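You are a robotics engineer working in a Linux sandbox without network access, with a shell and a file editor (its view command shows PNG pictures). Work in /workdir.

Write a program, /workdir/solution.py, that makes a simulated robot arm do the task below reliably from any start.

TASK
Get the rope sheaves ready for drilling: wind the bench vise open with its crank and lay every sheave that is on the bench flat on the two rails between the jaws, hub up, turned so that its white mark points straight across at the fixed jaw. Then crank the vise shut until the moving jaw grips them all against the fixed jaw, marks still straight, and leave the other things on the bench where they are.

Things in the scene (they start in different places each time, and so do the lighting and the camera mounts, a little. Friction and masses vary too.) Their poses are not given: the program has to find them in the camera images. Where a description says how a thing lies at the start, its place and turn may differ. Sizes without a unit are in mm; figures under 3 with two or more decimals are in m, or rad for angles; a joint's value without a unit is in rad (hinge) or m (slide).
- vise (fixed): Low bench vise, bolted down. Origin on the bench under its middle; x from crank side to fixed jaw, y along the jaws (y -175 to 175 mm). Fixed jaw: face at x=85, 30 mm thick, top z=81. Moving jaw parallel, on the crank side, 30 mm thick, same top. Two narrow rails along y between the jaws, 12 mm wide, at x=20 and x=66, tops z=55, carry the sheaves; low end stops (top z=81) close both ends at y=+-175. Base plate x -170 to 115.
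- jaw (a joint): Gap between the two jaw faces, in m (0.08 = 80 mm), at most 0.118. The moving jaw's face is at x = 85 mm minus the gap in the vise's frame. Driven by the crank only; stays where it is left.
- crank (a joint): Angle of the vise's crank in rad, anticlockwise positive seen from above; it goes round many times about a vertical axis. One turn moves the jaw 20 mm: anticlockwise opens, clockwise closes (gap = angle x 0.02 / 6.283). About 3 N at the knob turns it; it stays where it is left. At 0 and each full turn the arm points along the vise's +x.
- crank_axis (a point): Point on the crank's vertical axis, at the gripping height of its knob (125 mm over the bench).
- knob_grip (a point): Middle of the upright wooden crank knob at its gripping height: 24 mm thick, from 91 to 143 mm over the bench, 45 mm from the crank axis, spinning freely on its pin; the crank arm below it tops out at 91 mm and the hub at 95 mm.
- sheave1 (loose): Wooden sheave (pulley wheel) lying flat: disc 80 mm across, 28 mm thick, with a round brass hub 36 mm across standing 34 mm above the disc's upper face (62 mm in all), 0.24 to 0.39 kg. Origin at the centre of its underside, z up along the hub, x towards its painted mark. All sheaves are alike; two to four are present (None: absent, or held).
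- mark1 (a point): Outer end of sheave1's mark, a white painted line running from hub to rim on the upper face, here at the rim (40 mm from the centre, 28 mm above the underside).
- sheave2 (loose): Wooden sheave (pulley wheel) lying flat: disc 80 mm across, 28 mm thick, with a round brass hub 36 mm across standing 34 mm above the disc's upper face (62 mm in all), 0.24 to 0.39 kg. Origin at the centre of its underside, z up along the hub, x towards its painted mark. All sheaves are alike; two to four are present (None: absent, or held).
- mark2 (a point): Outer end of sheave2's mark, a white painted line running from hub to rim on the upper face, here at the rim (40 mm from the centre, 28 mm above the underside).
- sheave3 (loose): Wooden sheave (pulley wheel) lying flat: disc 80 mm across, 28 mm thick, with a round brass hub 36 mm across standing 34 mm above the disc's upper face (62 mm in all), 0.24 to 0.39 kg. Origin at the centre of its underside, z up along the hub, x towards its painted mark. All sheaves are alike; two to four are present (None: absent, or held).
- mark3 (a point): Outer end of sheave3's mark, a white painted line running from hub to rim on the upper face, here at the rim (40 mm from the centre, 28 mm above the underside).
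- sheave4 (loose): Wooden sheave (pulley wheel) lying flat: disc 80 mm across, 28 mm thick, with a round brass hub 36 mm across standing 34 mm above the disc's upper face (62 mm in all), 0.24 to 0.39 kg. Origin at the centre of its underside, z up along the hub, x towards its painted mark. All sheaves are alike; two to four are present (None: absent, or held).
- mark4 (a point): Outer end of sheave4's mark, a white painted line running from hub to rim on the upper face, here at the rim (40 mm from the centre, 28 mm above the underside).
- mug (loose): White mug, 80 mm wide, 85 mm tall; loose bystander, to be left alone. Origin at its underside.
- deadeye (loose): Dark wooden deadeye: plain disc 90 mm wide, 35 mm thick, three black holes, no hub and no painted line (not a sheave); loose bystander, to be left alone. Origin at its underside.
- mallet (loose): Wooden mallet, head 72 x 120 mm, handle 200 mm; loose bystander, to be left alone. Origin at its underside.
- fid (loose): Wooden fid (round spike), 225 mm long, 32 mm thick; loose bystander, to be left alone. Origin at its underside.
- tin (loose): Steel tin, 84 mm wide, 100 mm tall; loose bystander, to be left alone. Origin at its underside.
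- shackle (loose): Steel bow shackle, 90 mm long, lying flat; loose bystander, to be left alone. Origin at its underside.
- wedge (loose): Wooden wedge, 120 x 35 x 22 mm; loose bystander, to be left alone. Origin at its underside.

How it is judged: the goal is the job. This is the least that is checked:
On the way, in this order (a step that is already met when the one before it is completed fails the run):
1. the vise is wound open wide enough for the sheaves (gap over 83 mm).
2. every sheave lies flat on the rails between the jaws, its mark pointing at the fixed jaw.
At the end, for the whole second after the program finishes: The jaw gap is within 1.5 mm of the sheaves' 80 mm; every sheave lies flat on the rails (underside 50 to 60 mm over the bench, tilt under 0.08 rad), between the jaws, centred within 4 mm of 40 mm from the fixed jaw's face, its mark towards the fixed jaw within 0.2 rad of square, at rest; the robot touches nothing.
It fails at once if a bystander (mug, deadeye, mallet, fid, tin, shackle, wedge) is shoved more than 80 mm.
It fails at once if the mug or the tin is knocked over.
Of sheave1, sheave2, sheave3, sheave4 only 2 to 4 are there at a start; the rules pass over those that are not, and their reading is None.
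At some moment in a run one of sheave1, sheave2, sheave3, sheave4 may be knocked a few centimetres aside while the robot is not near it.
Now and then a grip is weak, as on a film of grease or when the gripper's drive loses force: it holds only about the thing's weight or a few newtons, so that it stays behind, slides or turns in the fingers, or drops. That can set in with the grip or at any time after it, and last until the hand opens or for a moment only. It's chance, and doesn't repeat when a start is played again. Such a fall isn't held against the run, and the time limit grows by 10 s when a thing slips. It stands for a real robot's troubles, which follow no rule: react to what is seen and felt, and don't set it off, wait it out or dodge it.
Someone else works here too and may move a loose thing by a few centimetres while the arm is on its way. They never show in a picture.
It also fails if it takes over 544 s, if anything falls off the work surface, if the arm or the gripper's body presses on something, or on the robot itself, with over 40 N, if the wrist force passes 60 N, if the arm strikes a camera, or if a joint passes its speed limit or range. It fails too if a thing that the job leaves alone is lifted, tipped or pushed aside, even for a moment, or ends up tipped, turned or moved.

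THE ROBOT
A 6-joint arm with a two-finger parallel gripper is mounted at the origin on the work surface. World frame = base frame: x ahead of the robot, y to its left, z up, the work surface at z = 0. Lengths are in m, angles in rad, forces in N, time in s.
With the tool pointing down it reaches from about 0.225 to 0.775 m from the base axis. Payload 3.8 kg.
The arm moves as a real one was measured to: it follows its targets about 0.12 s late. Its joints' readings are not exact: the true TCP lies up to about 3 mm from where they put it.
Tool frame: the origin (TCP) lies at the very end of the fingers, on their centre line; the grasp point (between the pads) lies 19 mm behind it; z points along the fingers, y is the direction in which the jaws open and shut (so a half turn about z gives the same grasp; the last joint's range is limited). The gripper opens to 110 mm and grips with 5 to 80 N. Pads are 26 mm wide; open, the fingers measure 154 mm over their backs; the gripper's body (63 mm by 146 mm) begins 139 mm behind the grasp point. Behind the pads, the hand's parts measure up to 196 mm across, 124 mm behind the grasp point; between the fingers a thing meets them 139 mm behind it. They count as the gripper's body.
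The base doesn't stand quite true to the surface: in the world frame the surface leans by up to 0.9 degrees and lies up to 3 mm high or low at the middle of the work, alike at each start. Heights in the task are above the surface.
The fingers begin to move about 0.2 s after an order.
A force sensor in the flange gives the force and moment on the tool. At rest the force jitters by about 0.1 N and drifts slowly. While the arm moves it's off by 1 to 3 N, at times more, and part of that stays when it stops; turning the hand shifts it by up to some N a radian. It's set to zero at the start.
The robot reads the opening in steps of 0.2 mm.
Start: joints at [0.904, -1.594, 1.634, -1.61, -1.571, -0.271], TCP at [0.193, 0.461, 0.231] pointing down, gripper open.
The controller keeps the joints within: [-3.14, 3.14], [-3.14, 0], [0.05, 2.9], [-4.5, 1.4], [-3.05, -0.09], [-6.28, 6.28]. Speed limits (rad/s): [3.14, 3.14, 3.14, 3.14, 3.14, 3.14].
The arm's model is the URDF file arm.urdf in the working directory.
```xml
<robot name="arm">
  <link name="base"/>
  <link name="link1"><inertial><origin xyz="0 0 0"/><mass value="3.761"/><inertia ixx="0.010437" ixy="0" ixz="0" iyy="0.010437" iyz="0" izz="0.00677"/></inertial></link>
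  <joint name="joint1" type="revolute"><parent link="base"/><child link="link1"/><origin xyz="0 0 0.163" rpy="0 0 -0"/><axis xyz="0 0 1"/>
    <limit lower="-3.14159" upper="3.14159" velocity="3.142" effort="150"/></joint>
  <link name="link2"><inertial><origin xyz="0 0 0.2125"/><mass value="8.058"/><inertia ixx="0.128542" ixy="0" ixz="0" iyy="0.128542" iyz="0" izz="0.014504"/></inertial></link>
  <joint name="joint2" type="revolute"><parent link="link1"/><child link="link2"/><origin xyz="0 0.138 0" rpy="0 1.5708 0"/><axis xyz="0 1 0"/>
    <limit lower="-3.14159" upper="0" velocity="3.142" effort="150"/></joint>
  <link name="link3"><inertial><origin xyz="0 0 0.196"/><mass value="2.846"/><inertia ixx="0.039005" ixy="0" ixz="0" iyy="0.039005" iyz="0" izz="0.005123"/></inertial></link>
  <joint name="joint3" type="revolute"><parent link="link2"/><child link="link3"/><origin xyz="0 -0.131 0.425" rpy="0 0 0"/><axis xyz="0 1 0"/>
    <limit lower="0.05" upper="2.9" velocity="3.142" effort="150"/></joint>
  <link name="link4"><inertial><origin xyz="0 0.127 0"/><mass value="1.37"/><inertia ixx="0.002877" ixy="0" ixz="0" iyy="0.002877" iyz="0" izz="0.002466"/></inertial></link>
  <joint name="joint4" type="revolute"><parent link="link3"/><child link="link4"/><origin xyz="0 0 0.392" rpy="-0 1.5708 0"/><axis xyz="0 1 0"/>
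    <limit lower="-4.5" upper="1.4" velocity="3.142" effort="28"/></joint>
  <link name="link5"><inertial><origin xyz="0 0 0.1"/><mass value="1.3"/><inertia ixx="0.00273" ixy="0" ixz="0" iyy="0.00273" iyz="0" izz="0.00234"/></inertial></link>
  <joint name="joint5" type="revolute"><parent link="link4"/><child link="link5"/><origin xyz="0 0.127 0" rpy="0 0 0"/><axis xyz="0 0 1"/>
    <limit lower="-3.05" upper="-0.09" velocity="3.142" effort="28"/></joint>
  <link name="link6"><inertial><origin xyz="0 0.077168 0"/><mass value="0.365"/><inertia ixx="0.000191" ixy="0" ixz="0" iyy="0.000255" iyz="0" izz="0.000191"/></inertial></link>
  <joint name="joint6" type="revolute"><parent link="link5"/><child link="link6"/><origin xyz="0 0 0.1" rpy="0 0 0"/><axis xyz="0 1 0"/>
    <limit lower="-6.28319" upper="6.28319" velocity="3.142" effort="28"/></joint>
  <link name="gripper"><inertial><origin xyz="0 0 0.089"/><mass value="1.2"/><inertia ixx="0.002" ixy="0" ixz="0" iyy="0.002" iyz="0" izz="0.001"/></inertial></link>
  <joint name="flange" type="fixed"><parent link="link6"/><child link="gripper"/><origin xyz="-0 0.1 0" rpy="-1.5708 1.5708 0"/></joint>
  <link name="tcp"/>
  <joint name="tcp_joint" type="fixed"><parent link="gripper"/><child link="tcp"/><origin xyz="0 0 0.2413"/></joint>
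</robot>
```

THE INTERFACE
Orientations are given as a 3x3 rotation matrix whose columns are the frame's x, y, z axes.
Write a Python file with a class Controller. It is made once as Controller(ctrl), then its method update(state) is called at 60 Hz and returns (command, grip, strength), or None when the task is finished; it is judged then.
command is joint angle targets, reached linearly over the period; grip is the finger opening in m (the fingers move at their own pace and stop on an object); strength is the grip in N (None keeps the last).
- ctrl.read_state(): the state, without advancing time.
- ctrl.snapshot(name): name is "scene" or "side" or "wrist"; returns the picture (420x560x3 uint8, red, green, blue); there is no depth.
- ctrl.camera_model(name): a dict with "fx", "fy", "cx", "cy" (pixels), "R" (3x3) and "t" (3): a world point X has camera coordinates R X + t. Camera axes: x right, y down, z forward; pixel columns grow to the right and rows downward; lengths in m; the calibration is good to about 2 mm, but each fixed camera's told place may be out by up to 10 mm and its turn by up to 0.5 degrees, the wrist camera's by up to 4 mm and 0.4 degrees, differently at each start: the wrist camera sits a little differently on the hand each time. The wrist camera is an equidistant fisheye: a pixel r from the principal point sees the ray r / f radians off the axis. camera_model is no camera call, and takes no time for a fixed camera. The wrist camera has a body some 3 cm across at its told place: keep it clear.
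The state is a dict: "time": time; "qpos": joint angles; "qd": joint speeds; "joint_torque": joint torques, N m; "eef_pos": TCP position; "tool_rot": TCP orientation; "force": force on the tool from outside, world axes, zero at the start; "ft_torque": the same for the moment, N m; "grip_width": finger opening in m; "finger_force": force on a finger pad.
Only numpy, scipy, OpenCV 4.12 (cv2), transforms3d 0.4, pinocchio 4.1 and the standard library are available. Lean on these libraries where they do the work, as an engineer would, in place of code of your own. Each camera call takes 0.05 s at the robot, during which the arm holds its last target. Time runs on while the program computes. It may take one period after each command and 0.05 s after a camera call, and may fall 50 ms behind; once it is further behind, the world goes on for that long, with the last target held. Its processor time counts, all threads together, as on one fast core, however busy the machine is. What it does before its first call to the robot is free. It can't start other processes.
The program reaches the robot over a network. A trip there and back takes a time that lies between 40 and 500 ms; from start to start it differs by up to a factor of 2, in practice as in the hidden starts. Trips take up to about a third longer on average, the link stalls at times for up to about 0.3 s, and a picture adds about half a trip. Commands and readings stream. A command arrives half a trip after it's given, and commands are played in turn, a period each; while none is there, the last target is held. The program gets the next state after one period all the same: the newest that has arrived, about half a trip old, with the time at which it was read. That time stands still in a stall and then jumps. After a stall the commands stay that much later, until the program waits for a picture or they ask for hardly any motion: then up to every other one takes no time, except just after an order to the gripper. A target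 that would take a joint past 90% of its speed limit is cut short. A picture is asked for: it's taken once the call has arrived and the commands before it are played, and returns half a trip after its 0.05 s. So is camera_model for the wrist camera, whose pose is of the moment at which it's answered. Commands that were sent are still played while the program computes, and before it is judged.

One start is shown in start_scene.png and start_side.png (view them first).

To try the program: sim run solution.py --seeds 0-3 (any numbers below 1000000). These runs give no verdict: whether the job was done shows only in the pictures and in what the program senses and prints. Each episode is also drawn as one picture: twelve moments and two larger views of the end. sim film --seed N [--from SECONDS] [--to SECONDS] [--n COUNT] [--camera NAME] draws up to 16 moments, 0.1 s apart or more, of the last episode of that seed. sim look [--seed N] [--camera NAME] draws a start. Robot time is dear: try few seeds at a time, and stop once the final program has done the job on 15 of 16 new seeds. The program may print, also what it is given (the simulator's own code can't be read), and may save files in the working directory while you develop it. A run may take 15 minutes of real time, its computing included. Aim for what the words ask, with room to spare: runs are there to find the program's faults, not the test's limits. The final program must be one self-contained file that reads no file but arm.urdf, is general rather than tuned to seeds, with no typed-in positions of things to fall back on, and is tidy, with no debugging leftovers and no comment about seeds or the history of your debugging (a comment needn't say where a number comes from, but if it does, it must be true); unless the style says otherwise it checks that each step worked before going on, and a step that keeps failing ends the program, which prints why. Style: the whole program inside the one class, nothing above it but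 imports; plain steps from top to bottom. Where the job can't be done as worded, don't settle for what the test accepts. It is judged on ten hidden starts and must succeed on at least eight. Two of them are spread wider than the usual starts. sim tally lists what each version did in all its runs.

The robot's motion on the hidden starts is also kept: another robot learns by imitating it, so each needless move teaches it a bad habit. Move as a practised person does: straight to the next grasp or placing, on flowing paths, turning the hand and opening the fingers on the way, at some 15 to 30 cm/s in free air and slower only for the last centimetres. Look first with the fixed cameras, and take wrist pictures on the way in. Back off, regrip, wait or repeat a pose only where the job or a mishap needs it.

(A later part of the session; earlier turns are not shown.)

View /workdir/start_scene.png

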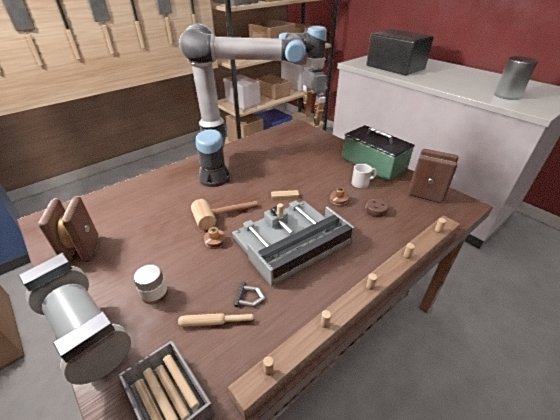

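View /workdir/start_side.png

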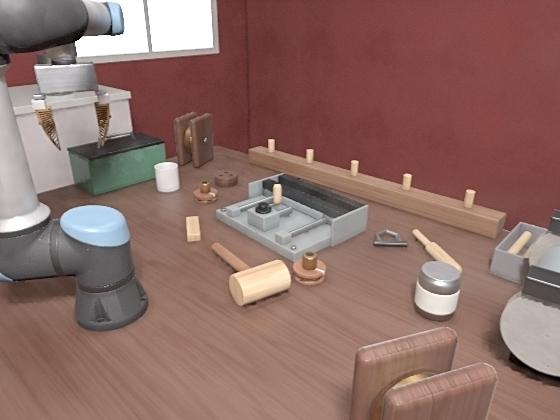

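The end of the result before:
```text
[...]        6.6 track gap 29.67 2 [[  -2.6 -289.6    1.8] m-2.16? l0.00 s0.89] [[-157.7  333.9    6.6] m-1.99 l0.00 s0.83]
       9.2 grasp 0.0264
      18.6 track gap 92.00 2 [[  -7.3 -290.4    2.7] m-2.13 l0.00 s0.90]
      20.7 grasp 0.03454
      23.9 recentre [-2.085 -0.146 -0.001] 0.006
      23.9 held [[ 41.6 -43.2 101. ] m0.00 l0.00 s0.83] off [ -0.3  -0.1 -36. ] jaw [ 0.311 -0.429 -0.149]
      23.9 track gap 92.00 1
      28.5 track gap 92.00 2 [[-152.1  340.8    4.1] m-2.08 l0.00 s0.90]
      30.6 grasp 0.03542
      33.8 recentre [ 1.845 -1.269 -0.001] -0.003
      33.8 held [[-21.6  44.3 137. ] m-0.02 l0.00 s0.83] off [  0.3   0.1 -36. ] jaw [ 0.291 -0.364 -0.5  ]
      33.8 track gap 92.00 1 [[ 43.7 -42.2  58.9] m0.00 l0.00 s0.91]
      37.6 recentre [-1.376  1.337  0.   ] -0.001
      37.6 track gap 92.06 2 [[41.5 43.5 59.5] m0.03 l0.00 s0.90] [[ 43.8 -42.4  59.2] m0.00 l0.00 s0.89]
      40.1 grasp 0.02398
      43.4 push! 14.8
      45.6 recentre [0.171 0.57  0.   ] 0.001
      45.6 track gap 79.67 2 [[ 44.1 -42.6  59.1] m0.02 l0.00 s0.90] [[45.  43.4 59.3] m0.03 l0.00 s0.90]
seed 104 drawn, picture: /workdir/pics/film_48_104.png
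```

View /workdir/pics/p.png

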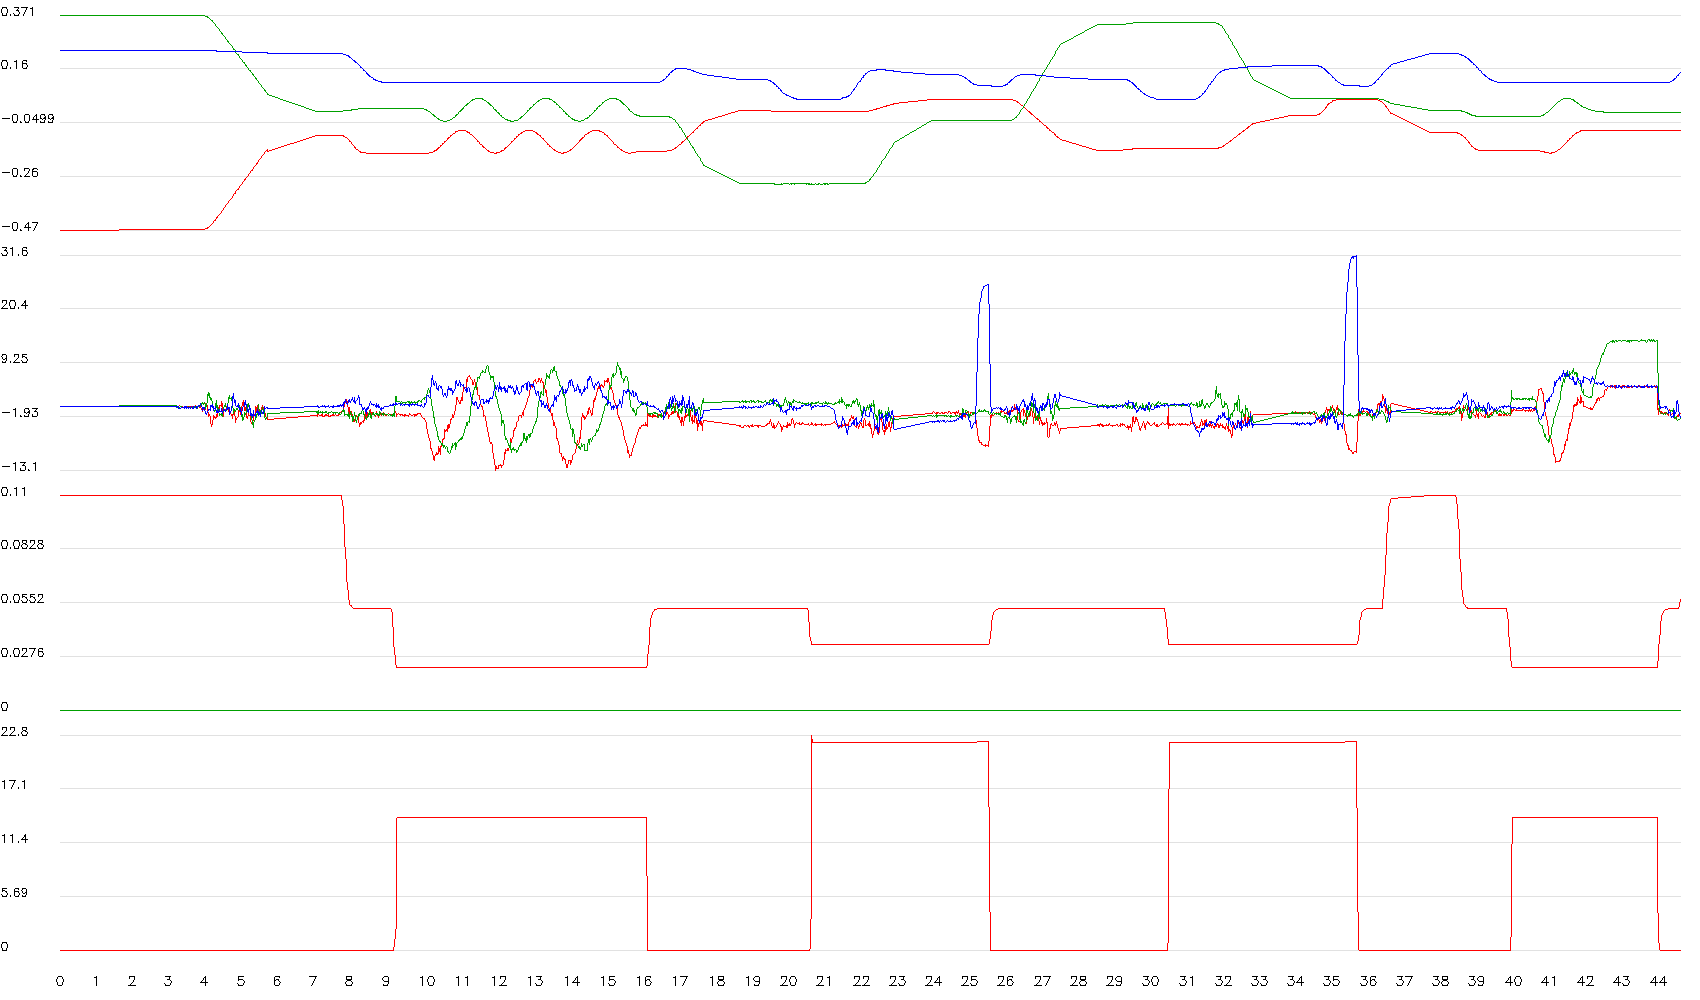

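```bash
cd /workdir; cat > dev/t5.py <<'E'
from replay import *
for k in (0,1,2,3,4,5,6,8,10,11,20,21,22,23,24,25,104):
    L=pickle.load(open(f'data/run{k}.pkl','rb'))['log'];o=[];zs=[]
    for c,v,im,st in views(k):
        h=c.vise.actInv(st['eef_pos'])
        if h[2]>.2 and abs(h[1])<.03:
            p,s=c.match_vise(v,.006,0,level=False);T=c.vise*c.rigid(p)
            o.append('[dz%+.1f r%+.3f p%+.3f]'%(c.rigid(p).act(np.array([.04,0,0]))[2]*1e3,T.rotation[1,2],T.rotation[0,2]))
            zs+=[x.place[2] for x in c.sheaves_below(v,False,None) if c.on_rails(x)]
            if k==104 and len(o)==1:
                O=cv2.resize(im[:300,90:470,::-1],None,fx=4,fy=4,interpolation=cv2.INTER_CUBIC)
                for y in(.183,.175,-.175,-.183):
                    for u in c.project(v,c.line((-.035,y,.081),(.115,y,.081),12)[:,0]): cv2.circle(O,tuple(((u-(90,0)+.5)*4).astype(int)),1,(0,255,0),-1)
                cv2.imwrite('pics/z.png',O)
    print(k,'Fz%3.0f'%L[:,6].max(),'zs%.1f'%(np.mean(zs)*1e3),'z@.6 %.1f'%(-c.vise.actInv(np.array([.65,0,0]))[2]*1e3),c.vise.rotation[:2,2],*o[:3])
E
OMP_NUM_THREADS=1 python3 dev/t5.py
```

View /workdir/pics/z.png

```text
0 Fz 11 zs56.1 z@.6 3.4 [-0.016 -0.009] [dz+0.1 r-0.012 p-0.021] [dz-0.3 r-0.012 p-0.019] [dz+0.1 r-0.011 p-0.020]
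1 Fz 21 zs56.3 z@.6 3.9 [-0.013 -0.006] [dz+0.1 r-0.008 p-0.018] [dz-0.1 r-0.010 p-0.016] [dz+0.3 r-0.011 p-0.017]
2 Fz  8 zs55.2 z@.6 2.1 [-0.009 -0.006] [dz+0.4 r-0.007 p-0.014] [dz+0.6 r-0.006 p-0.018] [dz+0.7 r-0.005 p-0.015]
3 Fz 10 zs55.8 z@.6 2.4 [-0.01  -0.004] [dz+0.1 r-0.005 p-0.013] [dz+0.1 r-0.007 p-0.013] [dz+0.4 r-0.005 p-0.014]
4 Fz  9 zs56.3 z@.6 2.6 [-0.014 -0.005] [dz+0.1 r-0.006 p-0.019] [dz+0.2 r-0.005 p-0.016] [dz+0.2 r-0.007 p-0.018]
5 Fz  9 zs56.7 z@.6 3.2 [-0.013 -0.005] [dz+0.1 r-0.007 p-0.018] [dz+0.2 r-0.005 p-0.021] [dz+0.8 r-0.005 p-0.021]
6 Fz 11 zs54.6 z@.6 3.3 [-0.009 -0.006] [dz+0.1 r-0.009 p-0.015] [dz+0.3 r-0.008 p-0.016] [dz-0.0 r-0.007 p-0.015]
8 Fz  7 zs56.9 z@.6 3.6 [-0.015 -0.001] [dz+0.2 r-0.001 p-0.020] [dz+0.1 r+0.000 p-0.020] [dz+0.4 r-0.002 p-0.020]
10 Fz 10 zs56.7 z@.6 2.9 [-0.014 -0.006] [dz+0.1 r-0.010 p-0.020] [dz+0.3 r-0.010 p-0.019] [dz+0.3 r-0.010 p-0.019]
11 Fz 36 zs56.5 z@.6 2.5 [-0.009  0.002] [dz+0.1 r+0.002 p-0.014] [dz+0.2 r+0.004 p-0.016] [dz+0.1 r+0.003 p-0.016]
20 Fz 15 zs56.3 z@.6 2.7 [-0.012 -0.002] [dz+0.1 r-0.003 p-0.017] [dz-0.1 r-0.003 p-0.018] [dz+0.4 r-0.002 p-0.017]
21 Fz  8 zs55.4 z@.6 3.2 [-0.017 -0.001] [dz+0.1 r-0.001 p-0.022] [dz+0.1 r-0.001 p-0.023] [dz+0.1 r-0.001 p-0.022]
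22 Fz  8 zs55.3 z@.6 3.7 [-0.013 -0.002] [dz+0.1 r-0.002 p-0.019] [dz-0.0 r-0.003 p-0.021] [dz+0.4 r-0.004 p-0.020]
23 Fz  8 zs55.3 z@.6 3.7 [-0.012 -0.005] [dz+0.2 r-0.006 p-0.016] [dz+0.1 r-0.005 p-0.016] [dz+0.4 r-0.006 p-0.015]
24 Fz 14 zs55.9 z@.6 3.1 [-0.014 -0.008] [dz+0.1 r-0.010 p-0.019] [dz+0.1 r-0.008 p-0.019] [dz+0.4 r-0.007 p-0.020]
25 Fz  9 zs56.3 z@.6 4.6 [-0.005  0.001] [dz+0.1 r-0.000 p-0.008] [dz-0.2 r-0.009 p-0.016] [dz+0.6 r-0.008 p-0.015]
104 Fz 32 zs59.3 z@.6 0.9 [-0.002 -0.001] [dz+0.6 r-0.001 p-0.005] [dz-0.4 r-0.001 p+0.002] [dz+1.7 r-0.002 p-0.006]
```

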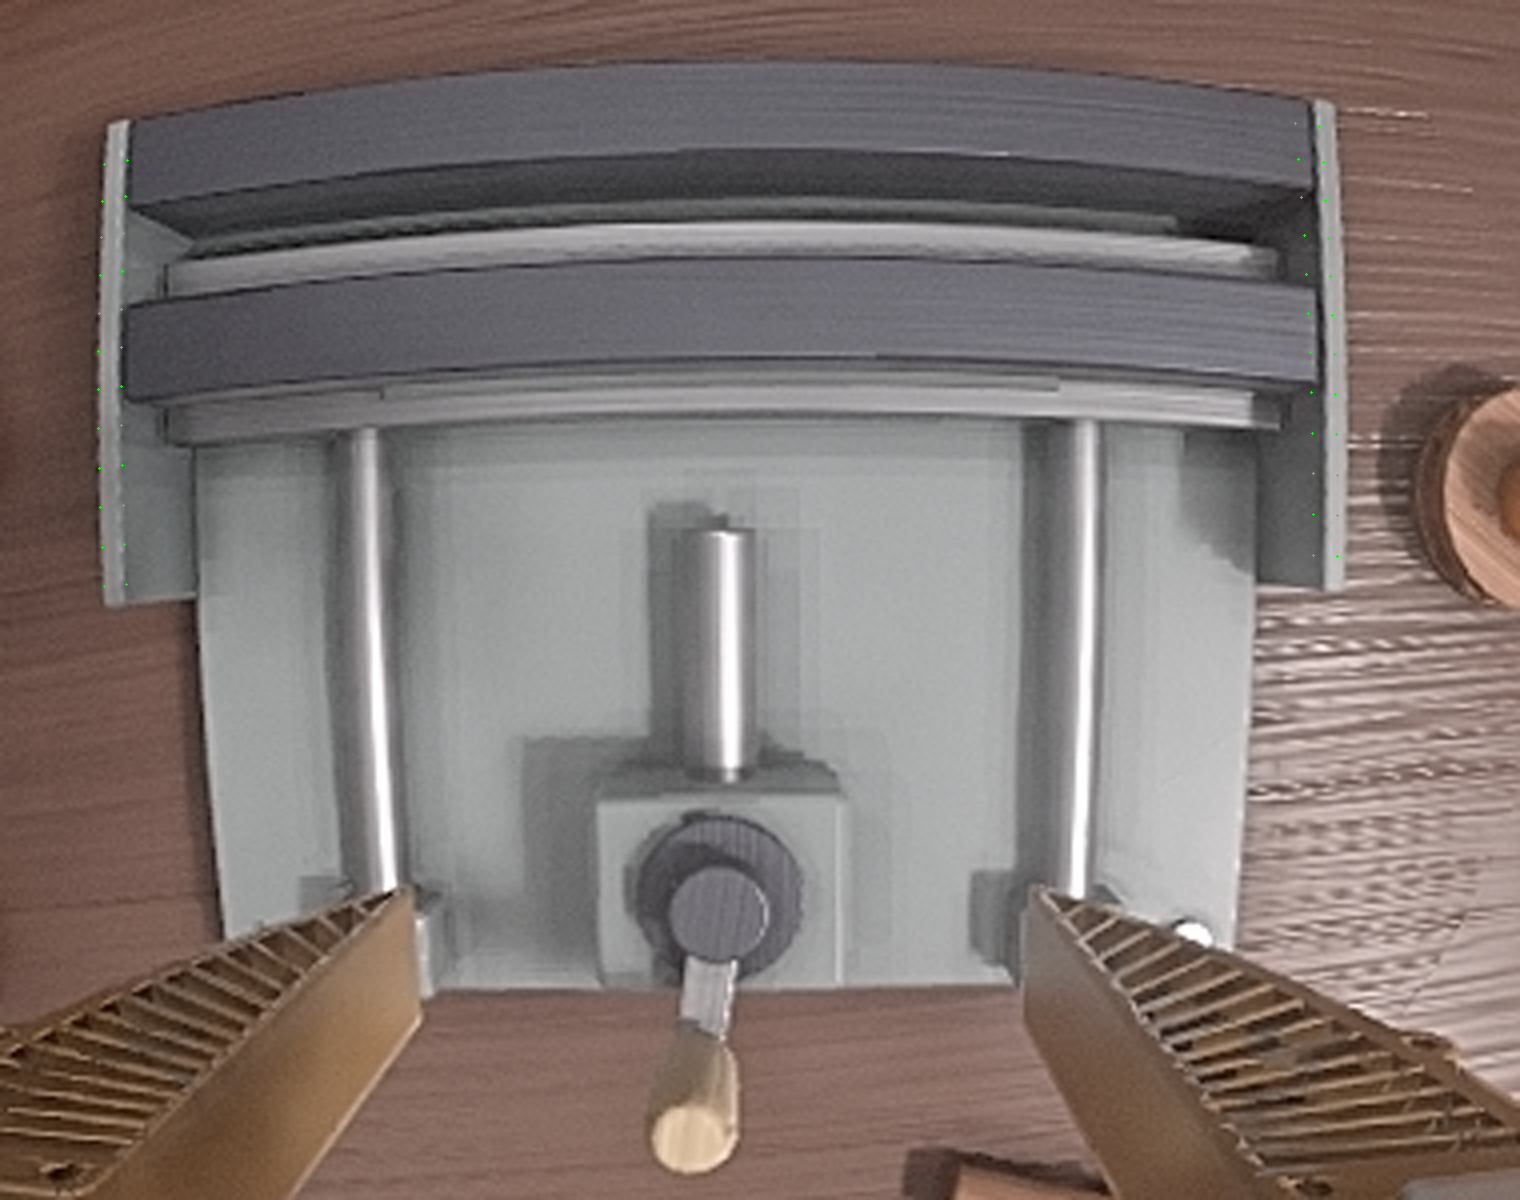

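```bash
cd /workdir; PYTHONPATH=dev python3 - <<'E'
from ed import *
R('''        pose, score = self.match_vise(view, 0.030, 0.06, level=False)
''','''        """Fit the vise's whole pose, from several heights so as not to mix up an end stop's two edges."""
        self.vise *= self.rigid(self.match_vise(view, 0.030, 0.06)[0])
        pose, score = max((self.match_vise(view, 0.004, 0, rise) for rise in np.linspace(-0.008, 0.008, 5)),
                          key=lambda match: match[1])
''')
R('''swing, level=True):
        """The vise's offset from where it is believed to be, and how well the picture bears it out."""''','''swing, rise=None):
        """The vise's offset from where it is believed to be, and how well the picture bears it out.

        Height and tilt are fitted only if a `rise` to start from is given.
        """''')
R('''        trials = [(*self.slide(view, outline @ self.turn(yaw).T, reach,''','''        lift = np.array((0, 0, rise or 0))
        trials = [(*self.slide(view, outline @ self.turn(yaw).T + lift, reach,''')
R("0.002 if level else 1","0.002 if rise is None else 1")
R("np.r_[shift, 0, 0, yaw]","np.r_[shift + lift, 0, 0, yaw]")
E
cat > dev/t6.py <<'E'
from replay import *
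for k in (0,1,2,3,4,5,6,8,10,11,20,21,22,23,24,25,104):
    g=views(k);next(g);c,v,im,st=next(g);P=[p for p in pickle.load(open(f'data/run{k}.pkl','rb'))['pics'] if p[0]=='wrist'];old=c.vise.copy()
    c.vise=pin.SE3(P[1][3]);c.vise*=c.rigid(c.match_vise(v,.03,.06)[0]);S=np.array([.04,0,.055])
    M=[c.match_vise(v,.004,0,r) for r in np.linspace(-.008,.008,5)]
    print(k,'old %.1f'%(old.act(S)[2]*1e3),*['%.1f(%.3f)%s'%((c.vise*c.rigid(p)).act(S)[2]*1e3,s,'*' if s==max(m[1] for m in M) else ' ') for p,s in M])
E
OMP_NUM_THREADS=1 python3 dev/t6.py
```

```text
0 old 58.1 58.0(0.845)  58.1(0.847)  58.1(0.846)  58.1(0.847)  58.1(0.847)*
1 old 59.2 59.1(0.793)  59.1(0.794)  59.1(0.793)  59.2(0.792)  59.1(0.794)*
2 old 57.1 57.4(0.808)  57.5(0.809)* 57.5(0.808)  57.5(0.808)  57.5(0.808) 
3 old 57.0 57.0(0.843)* 57.0(0.843)  57.0(0.843)  57.0(0.843)  57.1(0.843) 
4 old 57.2 57.1(0.809)  57.1(0.809)* 57.2(0.809)  57.2(0.809)  57.1(0.809) 
5 old 57.8 57.8(0.790)  57.8(0.790)* 57.7(0.789)  57.8(0.790)  57.8(0.790) 
6 old 57.8 57.8(0.776)  57.8(0.776)  57.8(0.776)* 57.8(0.776)  57.8(0.776) 
8 old 59.0 59.0(0.825)  59.1(0.825)  59.1(0.826)* 59.1(0.826)  59.1(0.825) 
10 old 58.0 57.5(0.751)  58.0(0.780)  58.0(0.781)* 58.0(0.781)  58.0(0.780) 
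11 old 57.3 57.3(0.779)* 57.3(0.778)  57.3(0.778)  57.3(0.776)  57.3(0.777) 
20 old 56.7 52.0(0.678)  56.5(0.782)* 56.8(0.781)  56.8(0.780)  56.8(0.780) 
21 old 58.6 58.5(0.830)  58.5(0.830)  58.5(0.830)  58.5(0.830)* 58.5(0.830) 
22 old 58.5 58.4(0.778)* 58.5(0.778)  58.5(0.778)  58.5(0.777)  58.5(0.778) 
23 old 58.3 58.2(0.810)* 58.4(0.810)  58.4(0.808)  58.4(0.809)  58.4(0.809) 
24 old 58.8 58.8(0.788)  58.8(0.786)  58.8(0.787)  58.8(0.789)* 58.8(0.788) 
25 old 59.6 59.6(0.833)  59.7(0.833)  59.7(0.833)* 59.7(0.833)  59.7(0.832) 
104 old 56.1 54.8(0.678)  54.9(0.675)  54.8(0.680)  59.4(0.760)  59.8(0.783)*
```

```bash
cd /workdir; awk 'length>120' solution.py; sim run solution.py --seeds 200-207 | grep -v 'printed\|drawn'; python3 dev/ends.py $(seq 200 207)
```

View /workdir/pics/e.png

```text
seed 200: ran (44.68 s, 1.86 s of it while the program computed)
  peaks (forces smoothed over 0.04 s; joint_speed as a share of its limit): {'wrist_N': 16.26, 'joint_speed': 0.67}
    Done: 2 sheaves are gripped, marks towards the fixed jaw.
seed 201: ran (52.85 s, 2.78 s of it while the program computed)
  peaks (forces smoothed over 0.04 s; joint_speed as a share of its limit): {'wrist_N': 18.47, 'joint_speed': 0.49}; upsets: ['sheave3 knocked at 11.5 s']
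    Done: 2 sheaves are gripped, marks towards the fixed jaw.
seed 202: ran (76.23 s, 3.09 s of it while the program computed)
  peaks (forces smoothed over 0.04 s; joint_speed as a share of its limit): {'wrist_N': 21.9, 'joint_speed': 0.73}; upsets: ['sheave1 knocked at 37.1 s']
    Done: 4 sheaves are gripped, marks towards the fixed jaw.
seed 203: ran (73.55 s, 2.54 s of it while the program computed)
  peaks (forces smoothed over 0.04 s; joint_speed as a share of its limit): {'wrist_N': 19.88, 'joint_speed': 0.71}; upsets: ['sheave4 knocked at 15.7 s', 'sheave1 was moved 23 mm at 38.2 s']
    Done: 4 sheaves are gripped, marks towards the fixed jaw.
seed 204: ran (63.48 s, 2.52 s of it while the program computed)
  peaks (forces smoothed over 0.04 s; joint_speed as a share of its limit): {'wrist_N': 19.4, 'joint_speed': 0.7}; upsets: ['sheave1 knocked at 25.4 s']
    Done: 4 sheaves are gripped, marks towards the fixed jaw.
seed 205: ran (67.22 s, 2.36 s of it while the program computed)
  peaks (forces smoothed over 0.04 s; joint_speed as a share of its limit): {'wrist_N': 21.52, 'joint_speed': 0.56}; upsets: ['sheave1 knocked at 14.3 s', 'sheave1 was moved 21 mm at 36.6 s']
    Done: 4 sheaves are gripped, marks towards the fixed jaw.
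seed 206: ran (61.09 s, 2.23 s of it while the program computed)
  peaks (forces smoothed over 0.04 s; joint_speed as a share of its limit): {'wrist_N': 19.74, 'joint_speed': 0.5}; upsets: ['sheave1 was moved 22 mm at 14.5 s']
    Done: 4 sheaves are gripped, marks towards the fixed jaw.
seed 207: ran (65.08 s, 2.21 s of it while the program computed)
  peaks (forces smoothed over 0.04 s; joint_speed as a share of its limit): {'wrist_N': 20.92, 'joint_speed': 0.45}; upsets: ['sheave1 was moved 16 mm at 15.5 s', 'sheave3 knocked at 49.1 s']
    Done: 4 sheaves are gripped, marks towards the fixed jaw.
8 run
```

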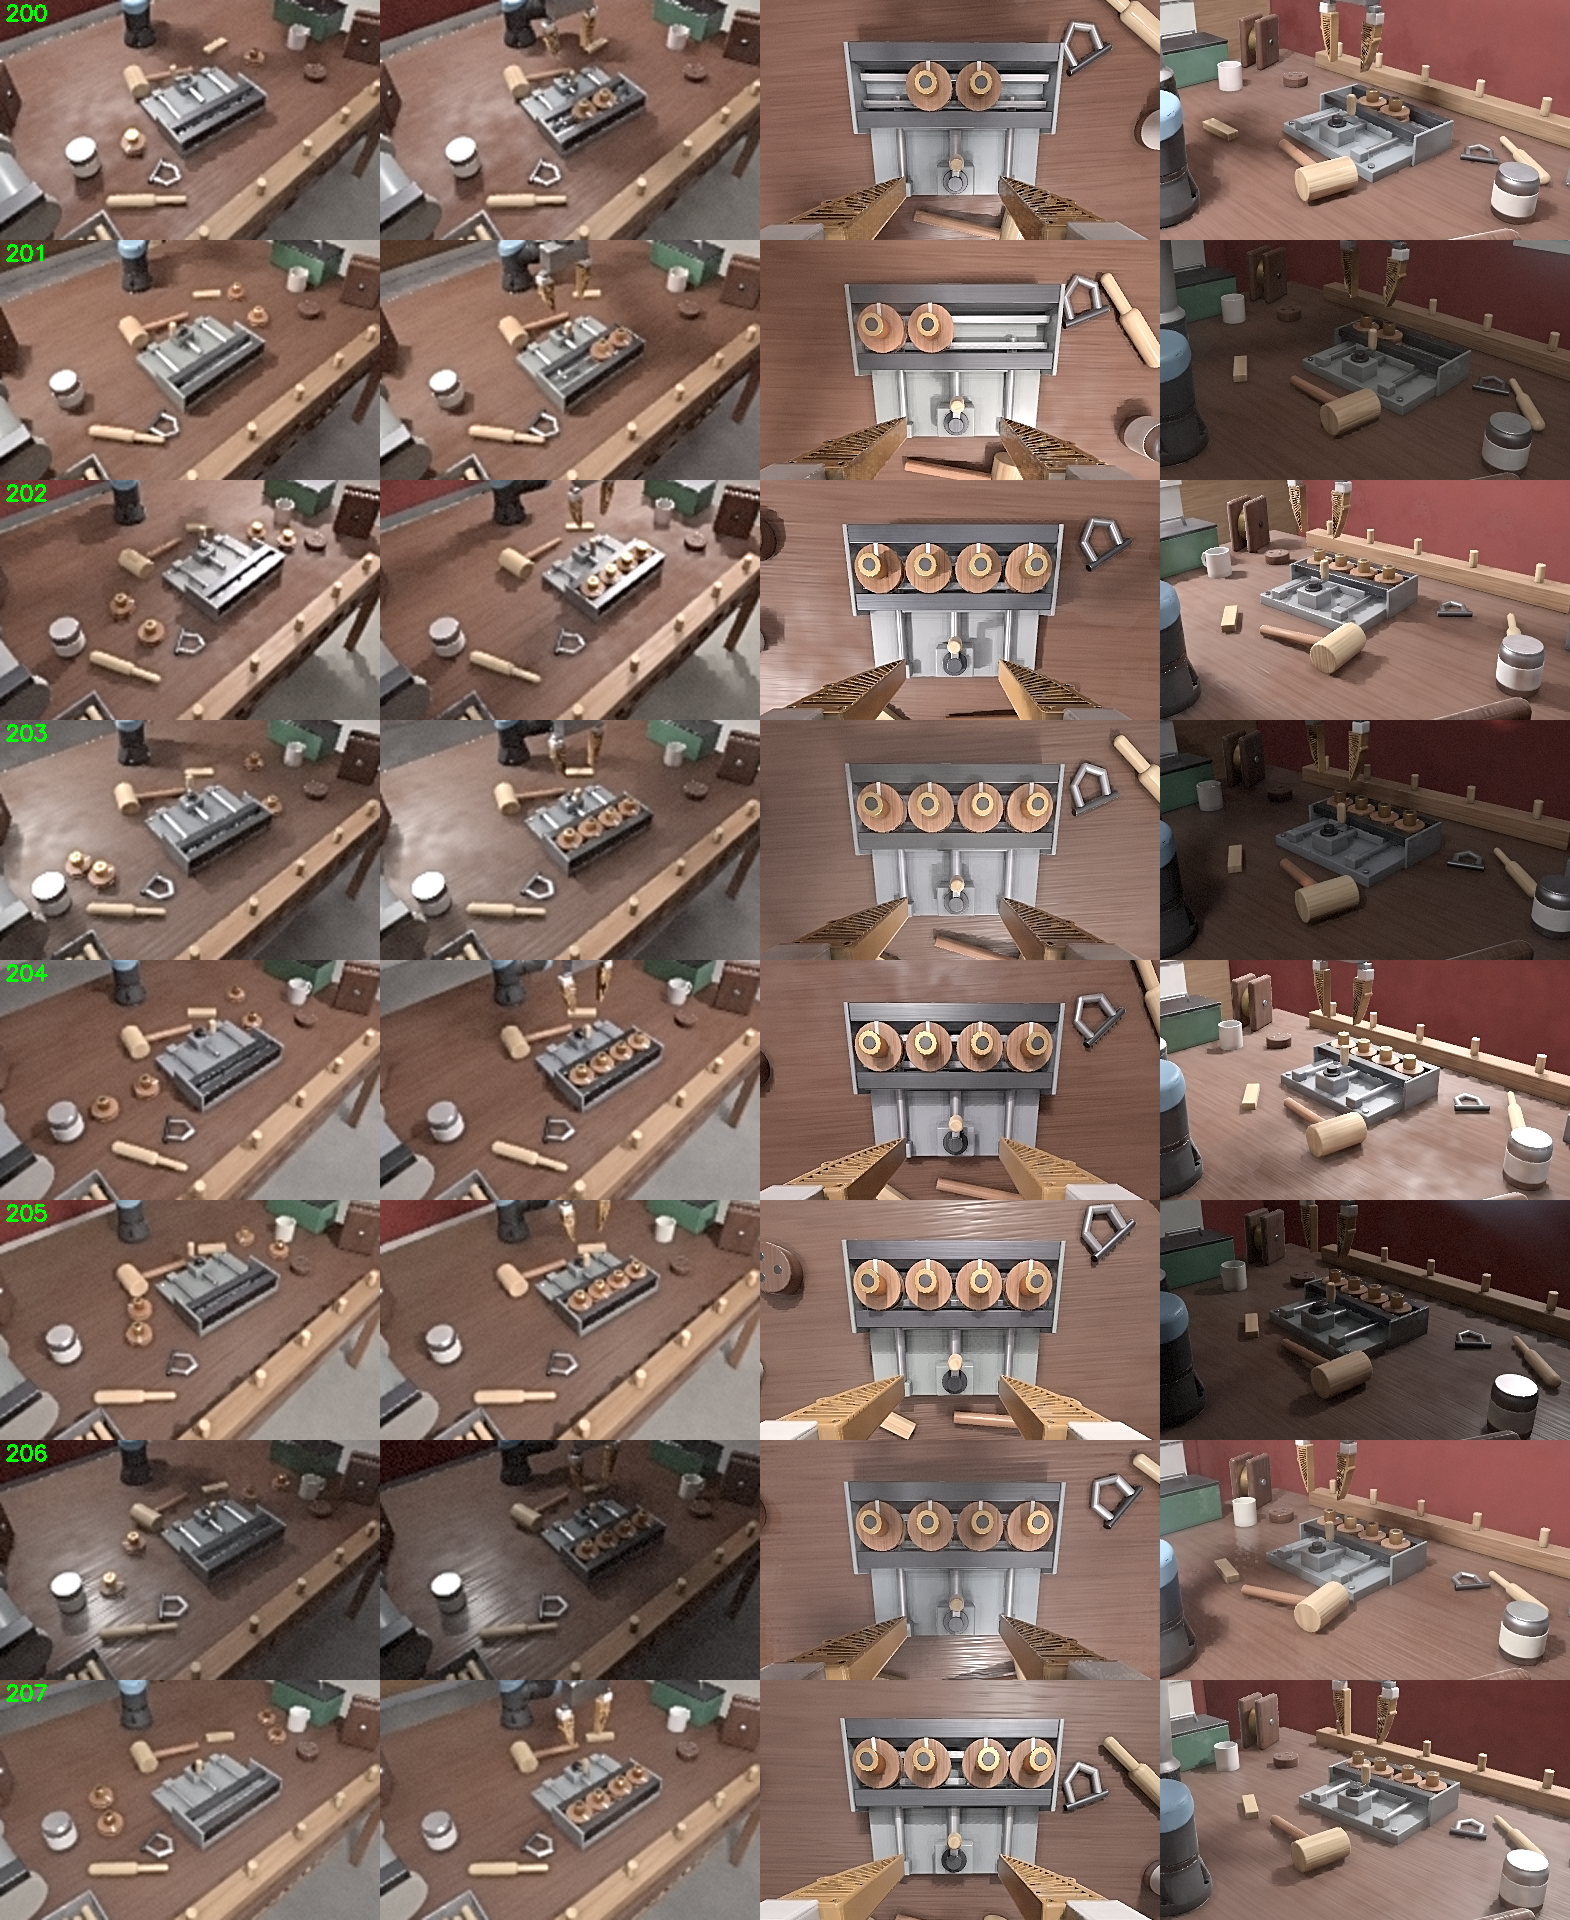

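```bash
cd /workdir; sim run solution.py --seeds 208-215 | grep -v 'printed\|drawn'; python3 dev/ends.py $(seq 208 215); sim tally | tail -4; grep -n 'print\|dbg\|seed\|open(' solution.py
```

View /workdir/pics/e.png

```text
seed 208: ran (43.73 s, 1.68 s of it while the program computed)
  peaks (forces smoothed over 0.04 s; joint_speed as a share of its limit): {'wrist_N': 17.32, 'joint_speed': 0.41}; upsets: ['sheave2 knocked at 33.8 s']
    Done: 2 sheaves are gripped, marks towards the fixed jaw.
seed 209: ran (65.75 s, 2.39 s of it while the program computed)
  peaks (forces smoothed over 0.04 s; joint_speed as a share of its limit): {'wrist_N': 20.87, 'joint_speed': 0.6}
    Done: 4 sheaves are gripped, marks towards the fixed jaw.
seed 210: ran (44.36 s, 1.87 s of it while the program computed)
  peaks (forces smoothed over 0.04 s; joint_speed as a share of its limit): {'wrist_N': 17.75, 'joint_speed': 0.52}; upsets: ['sheave1 was moved 23 mm at 16.7 s']
    Done: 2 sheaves are gripped, marks towards the fixed jaw.
seed 211: ran (64.41 s, 2.17 s of it while the program computed)
  peaks (forces smoothed over 0.04 s; joint_speed as a share of its limit): {'wrist_N': 19.03, 'joint_speed': 0.64}; upsets: ['sheave2 was moved 22 mm at 28.2 s', 'sheave4 knocked at 29.9 s']
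    Done: 3 sheaves are gripped, marks towards the fixed jaw.
seed 212: ran (75.08 s, 3.0 s of it while the program computed)
  peaks (forces smoothed over 0.04 s; joint_speed as a share of its limit): {'wrist_N': 21.14, 'joint_speed': 0.71}
    Done: 4 sheaves are gripped, marks towards the fixed jaw.
seed 213: ran (62.1 s, 2.38 s of it while the program computed)
  peaks (forces smoothed over 0.04 s; joint_speed as a share of its limit): {'wrist_N': 20.62, 'joint_speed': 0.6}
    Done: 4 sheaves are gripped, marks towards the fixed jaw.
seed 214: ran (67.72 s, 2.48 s of it while the program computed)
  peaks (forces smoothed over 0.04 s; joint_speed as a share of its limit): {'wrist_N': 21.68, 'joint_speed': 0.46}; upsets: ['sheave4 knocked at 23.3 s', 'sheave1 was moved 24 mm at 38.5 s']
    Done: 4 sheaves are gripped, marks towards the fixed jaw.
seed 215: ran (56.78 s, 2.03 s of it while the program computed)
  peaks (forces smoothed over 0.04 s; joint_speed as a share of its limit): {'wrist_N': 20.3, 'joint_speed': 0.57}; upsets: ['sheave2 was moved 25 mm at 3.5 s']
    Done: 3 sheaves are gripped, marks towards the fixed jaw.
8 run
version 22, dev/t.py: 1 runs, on seeds 25; peak wrist force 18 N, highest fall 0 mm
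version 23, solution.py: 8 runs, on seeds 100-107; peak wrist force 39 N, highest fall 1 mm
version 24, dev/t.py: 1 runs, on seeds 104; peak wrist force 32 N, highest fall 0 mm
version 25, solution.py as it stands: 16 runs, on seeds 200-215; peak wrist force 22 N, highest fall 0 mm
58:            print(f"Stopped: {reason}")
77:            yield from self.wind_open()
79:                print(f"Done: {len(self.sheaves)} sheaves are gripped, marks towards the fixed jaw.")
83:    def wind_open(self):
163:        seat = self.free_seat(held, otherwise=sheave.place) if self.jaws_open(view) else sheave.place
514:    def jaws_open(self, view):
```

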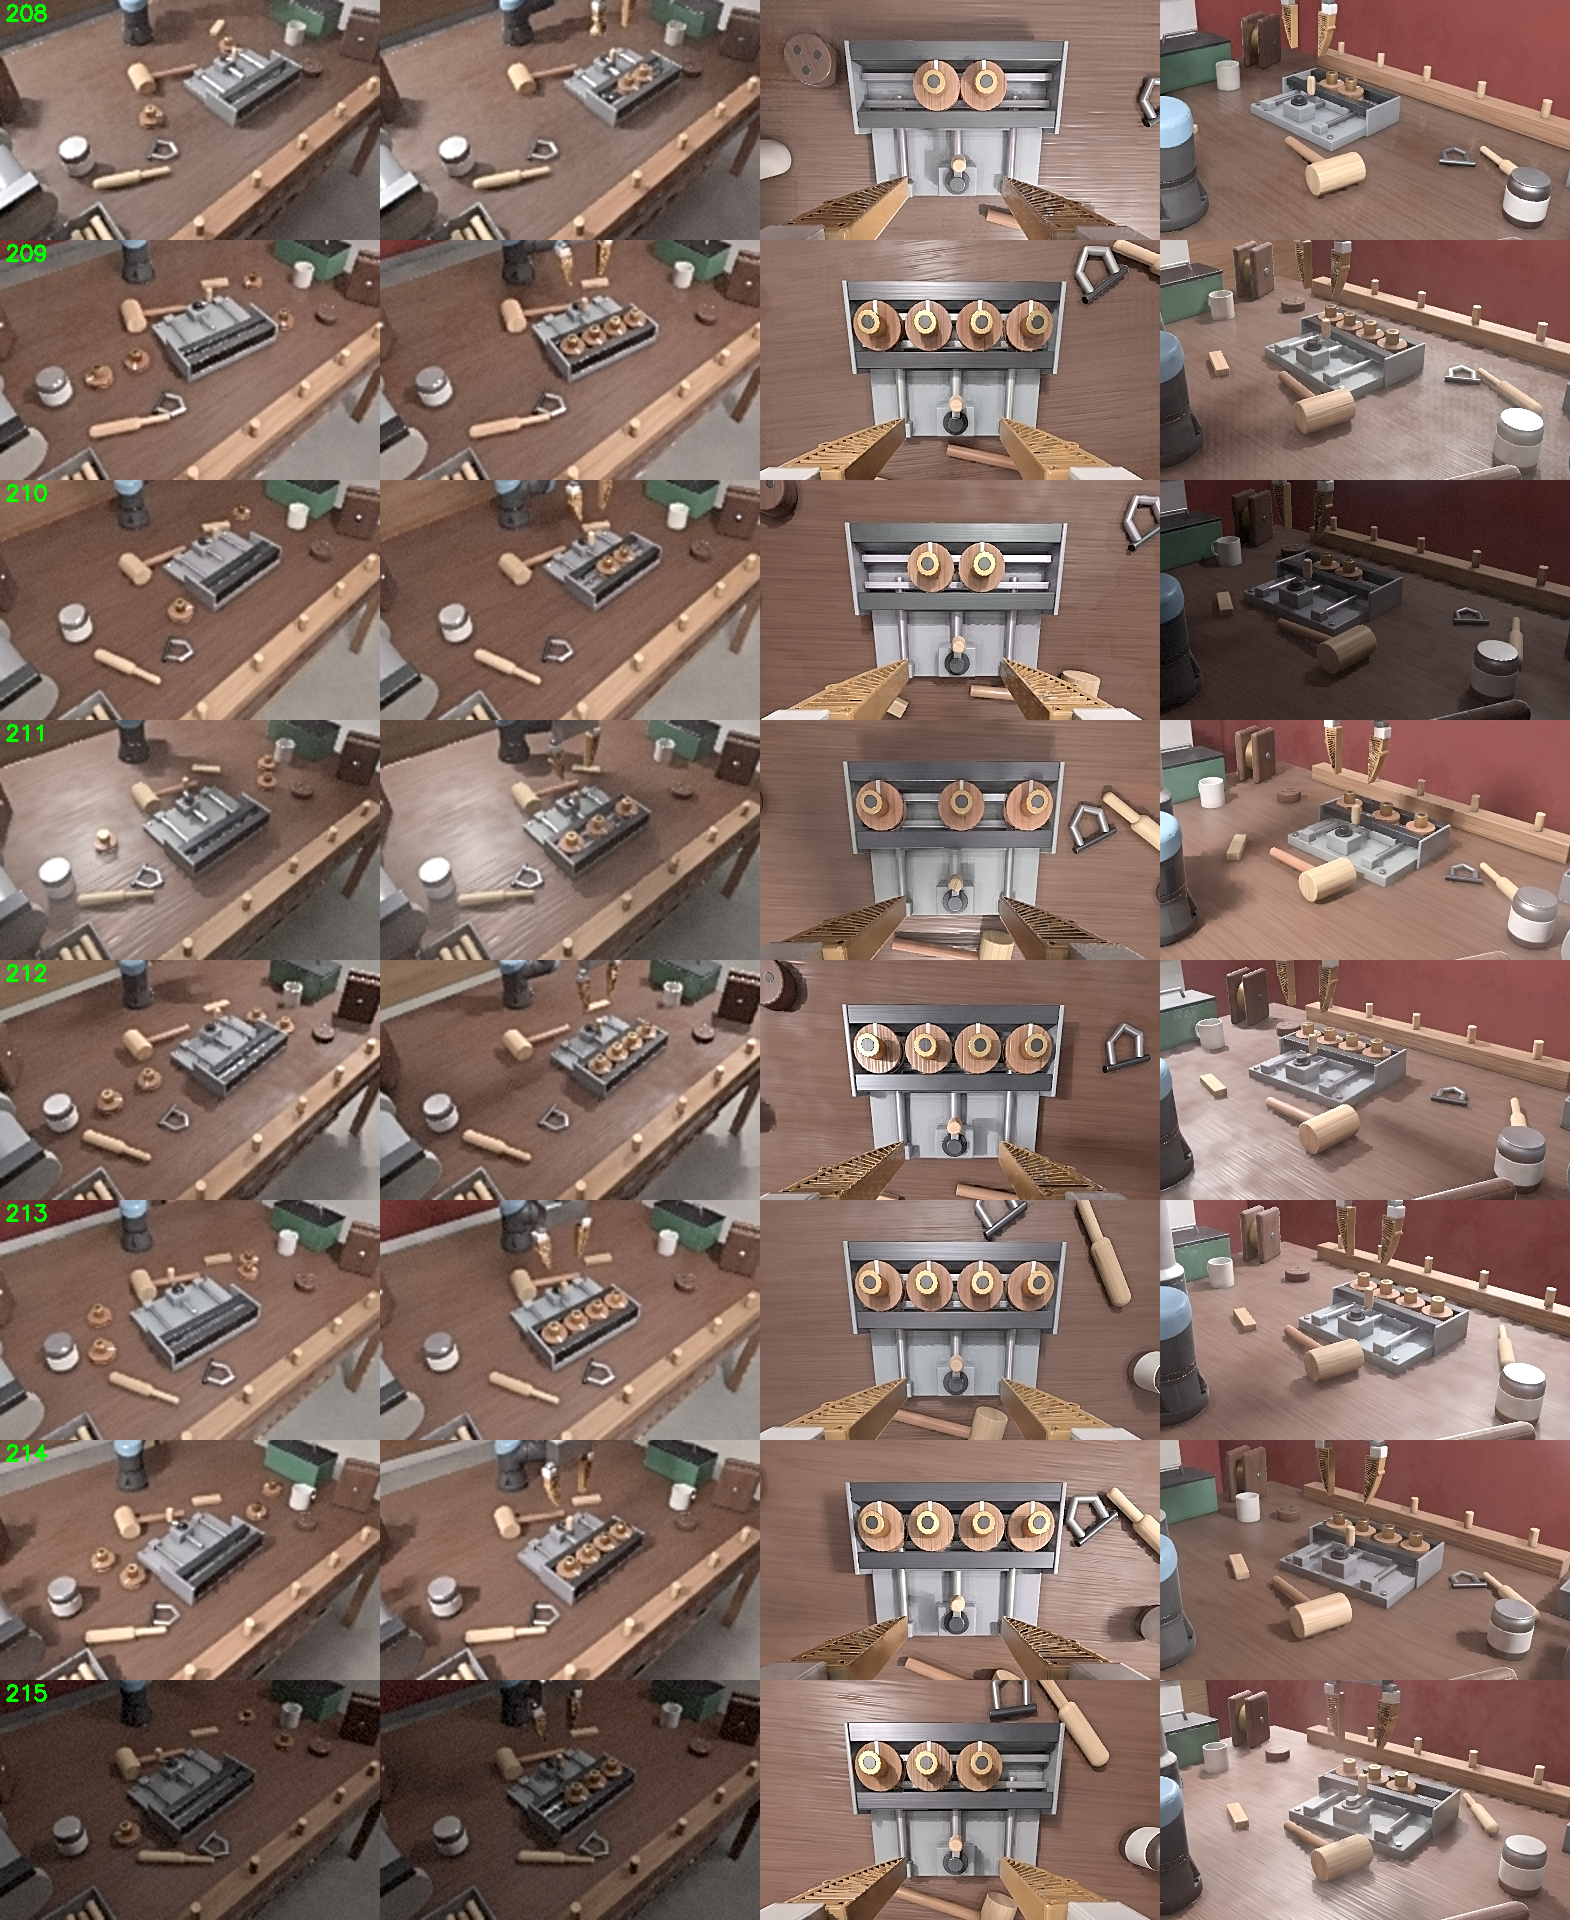

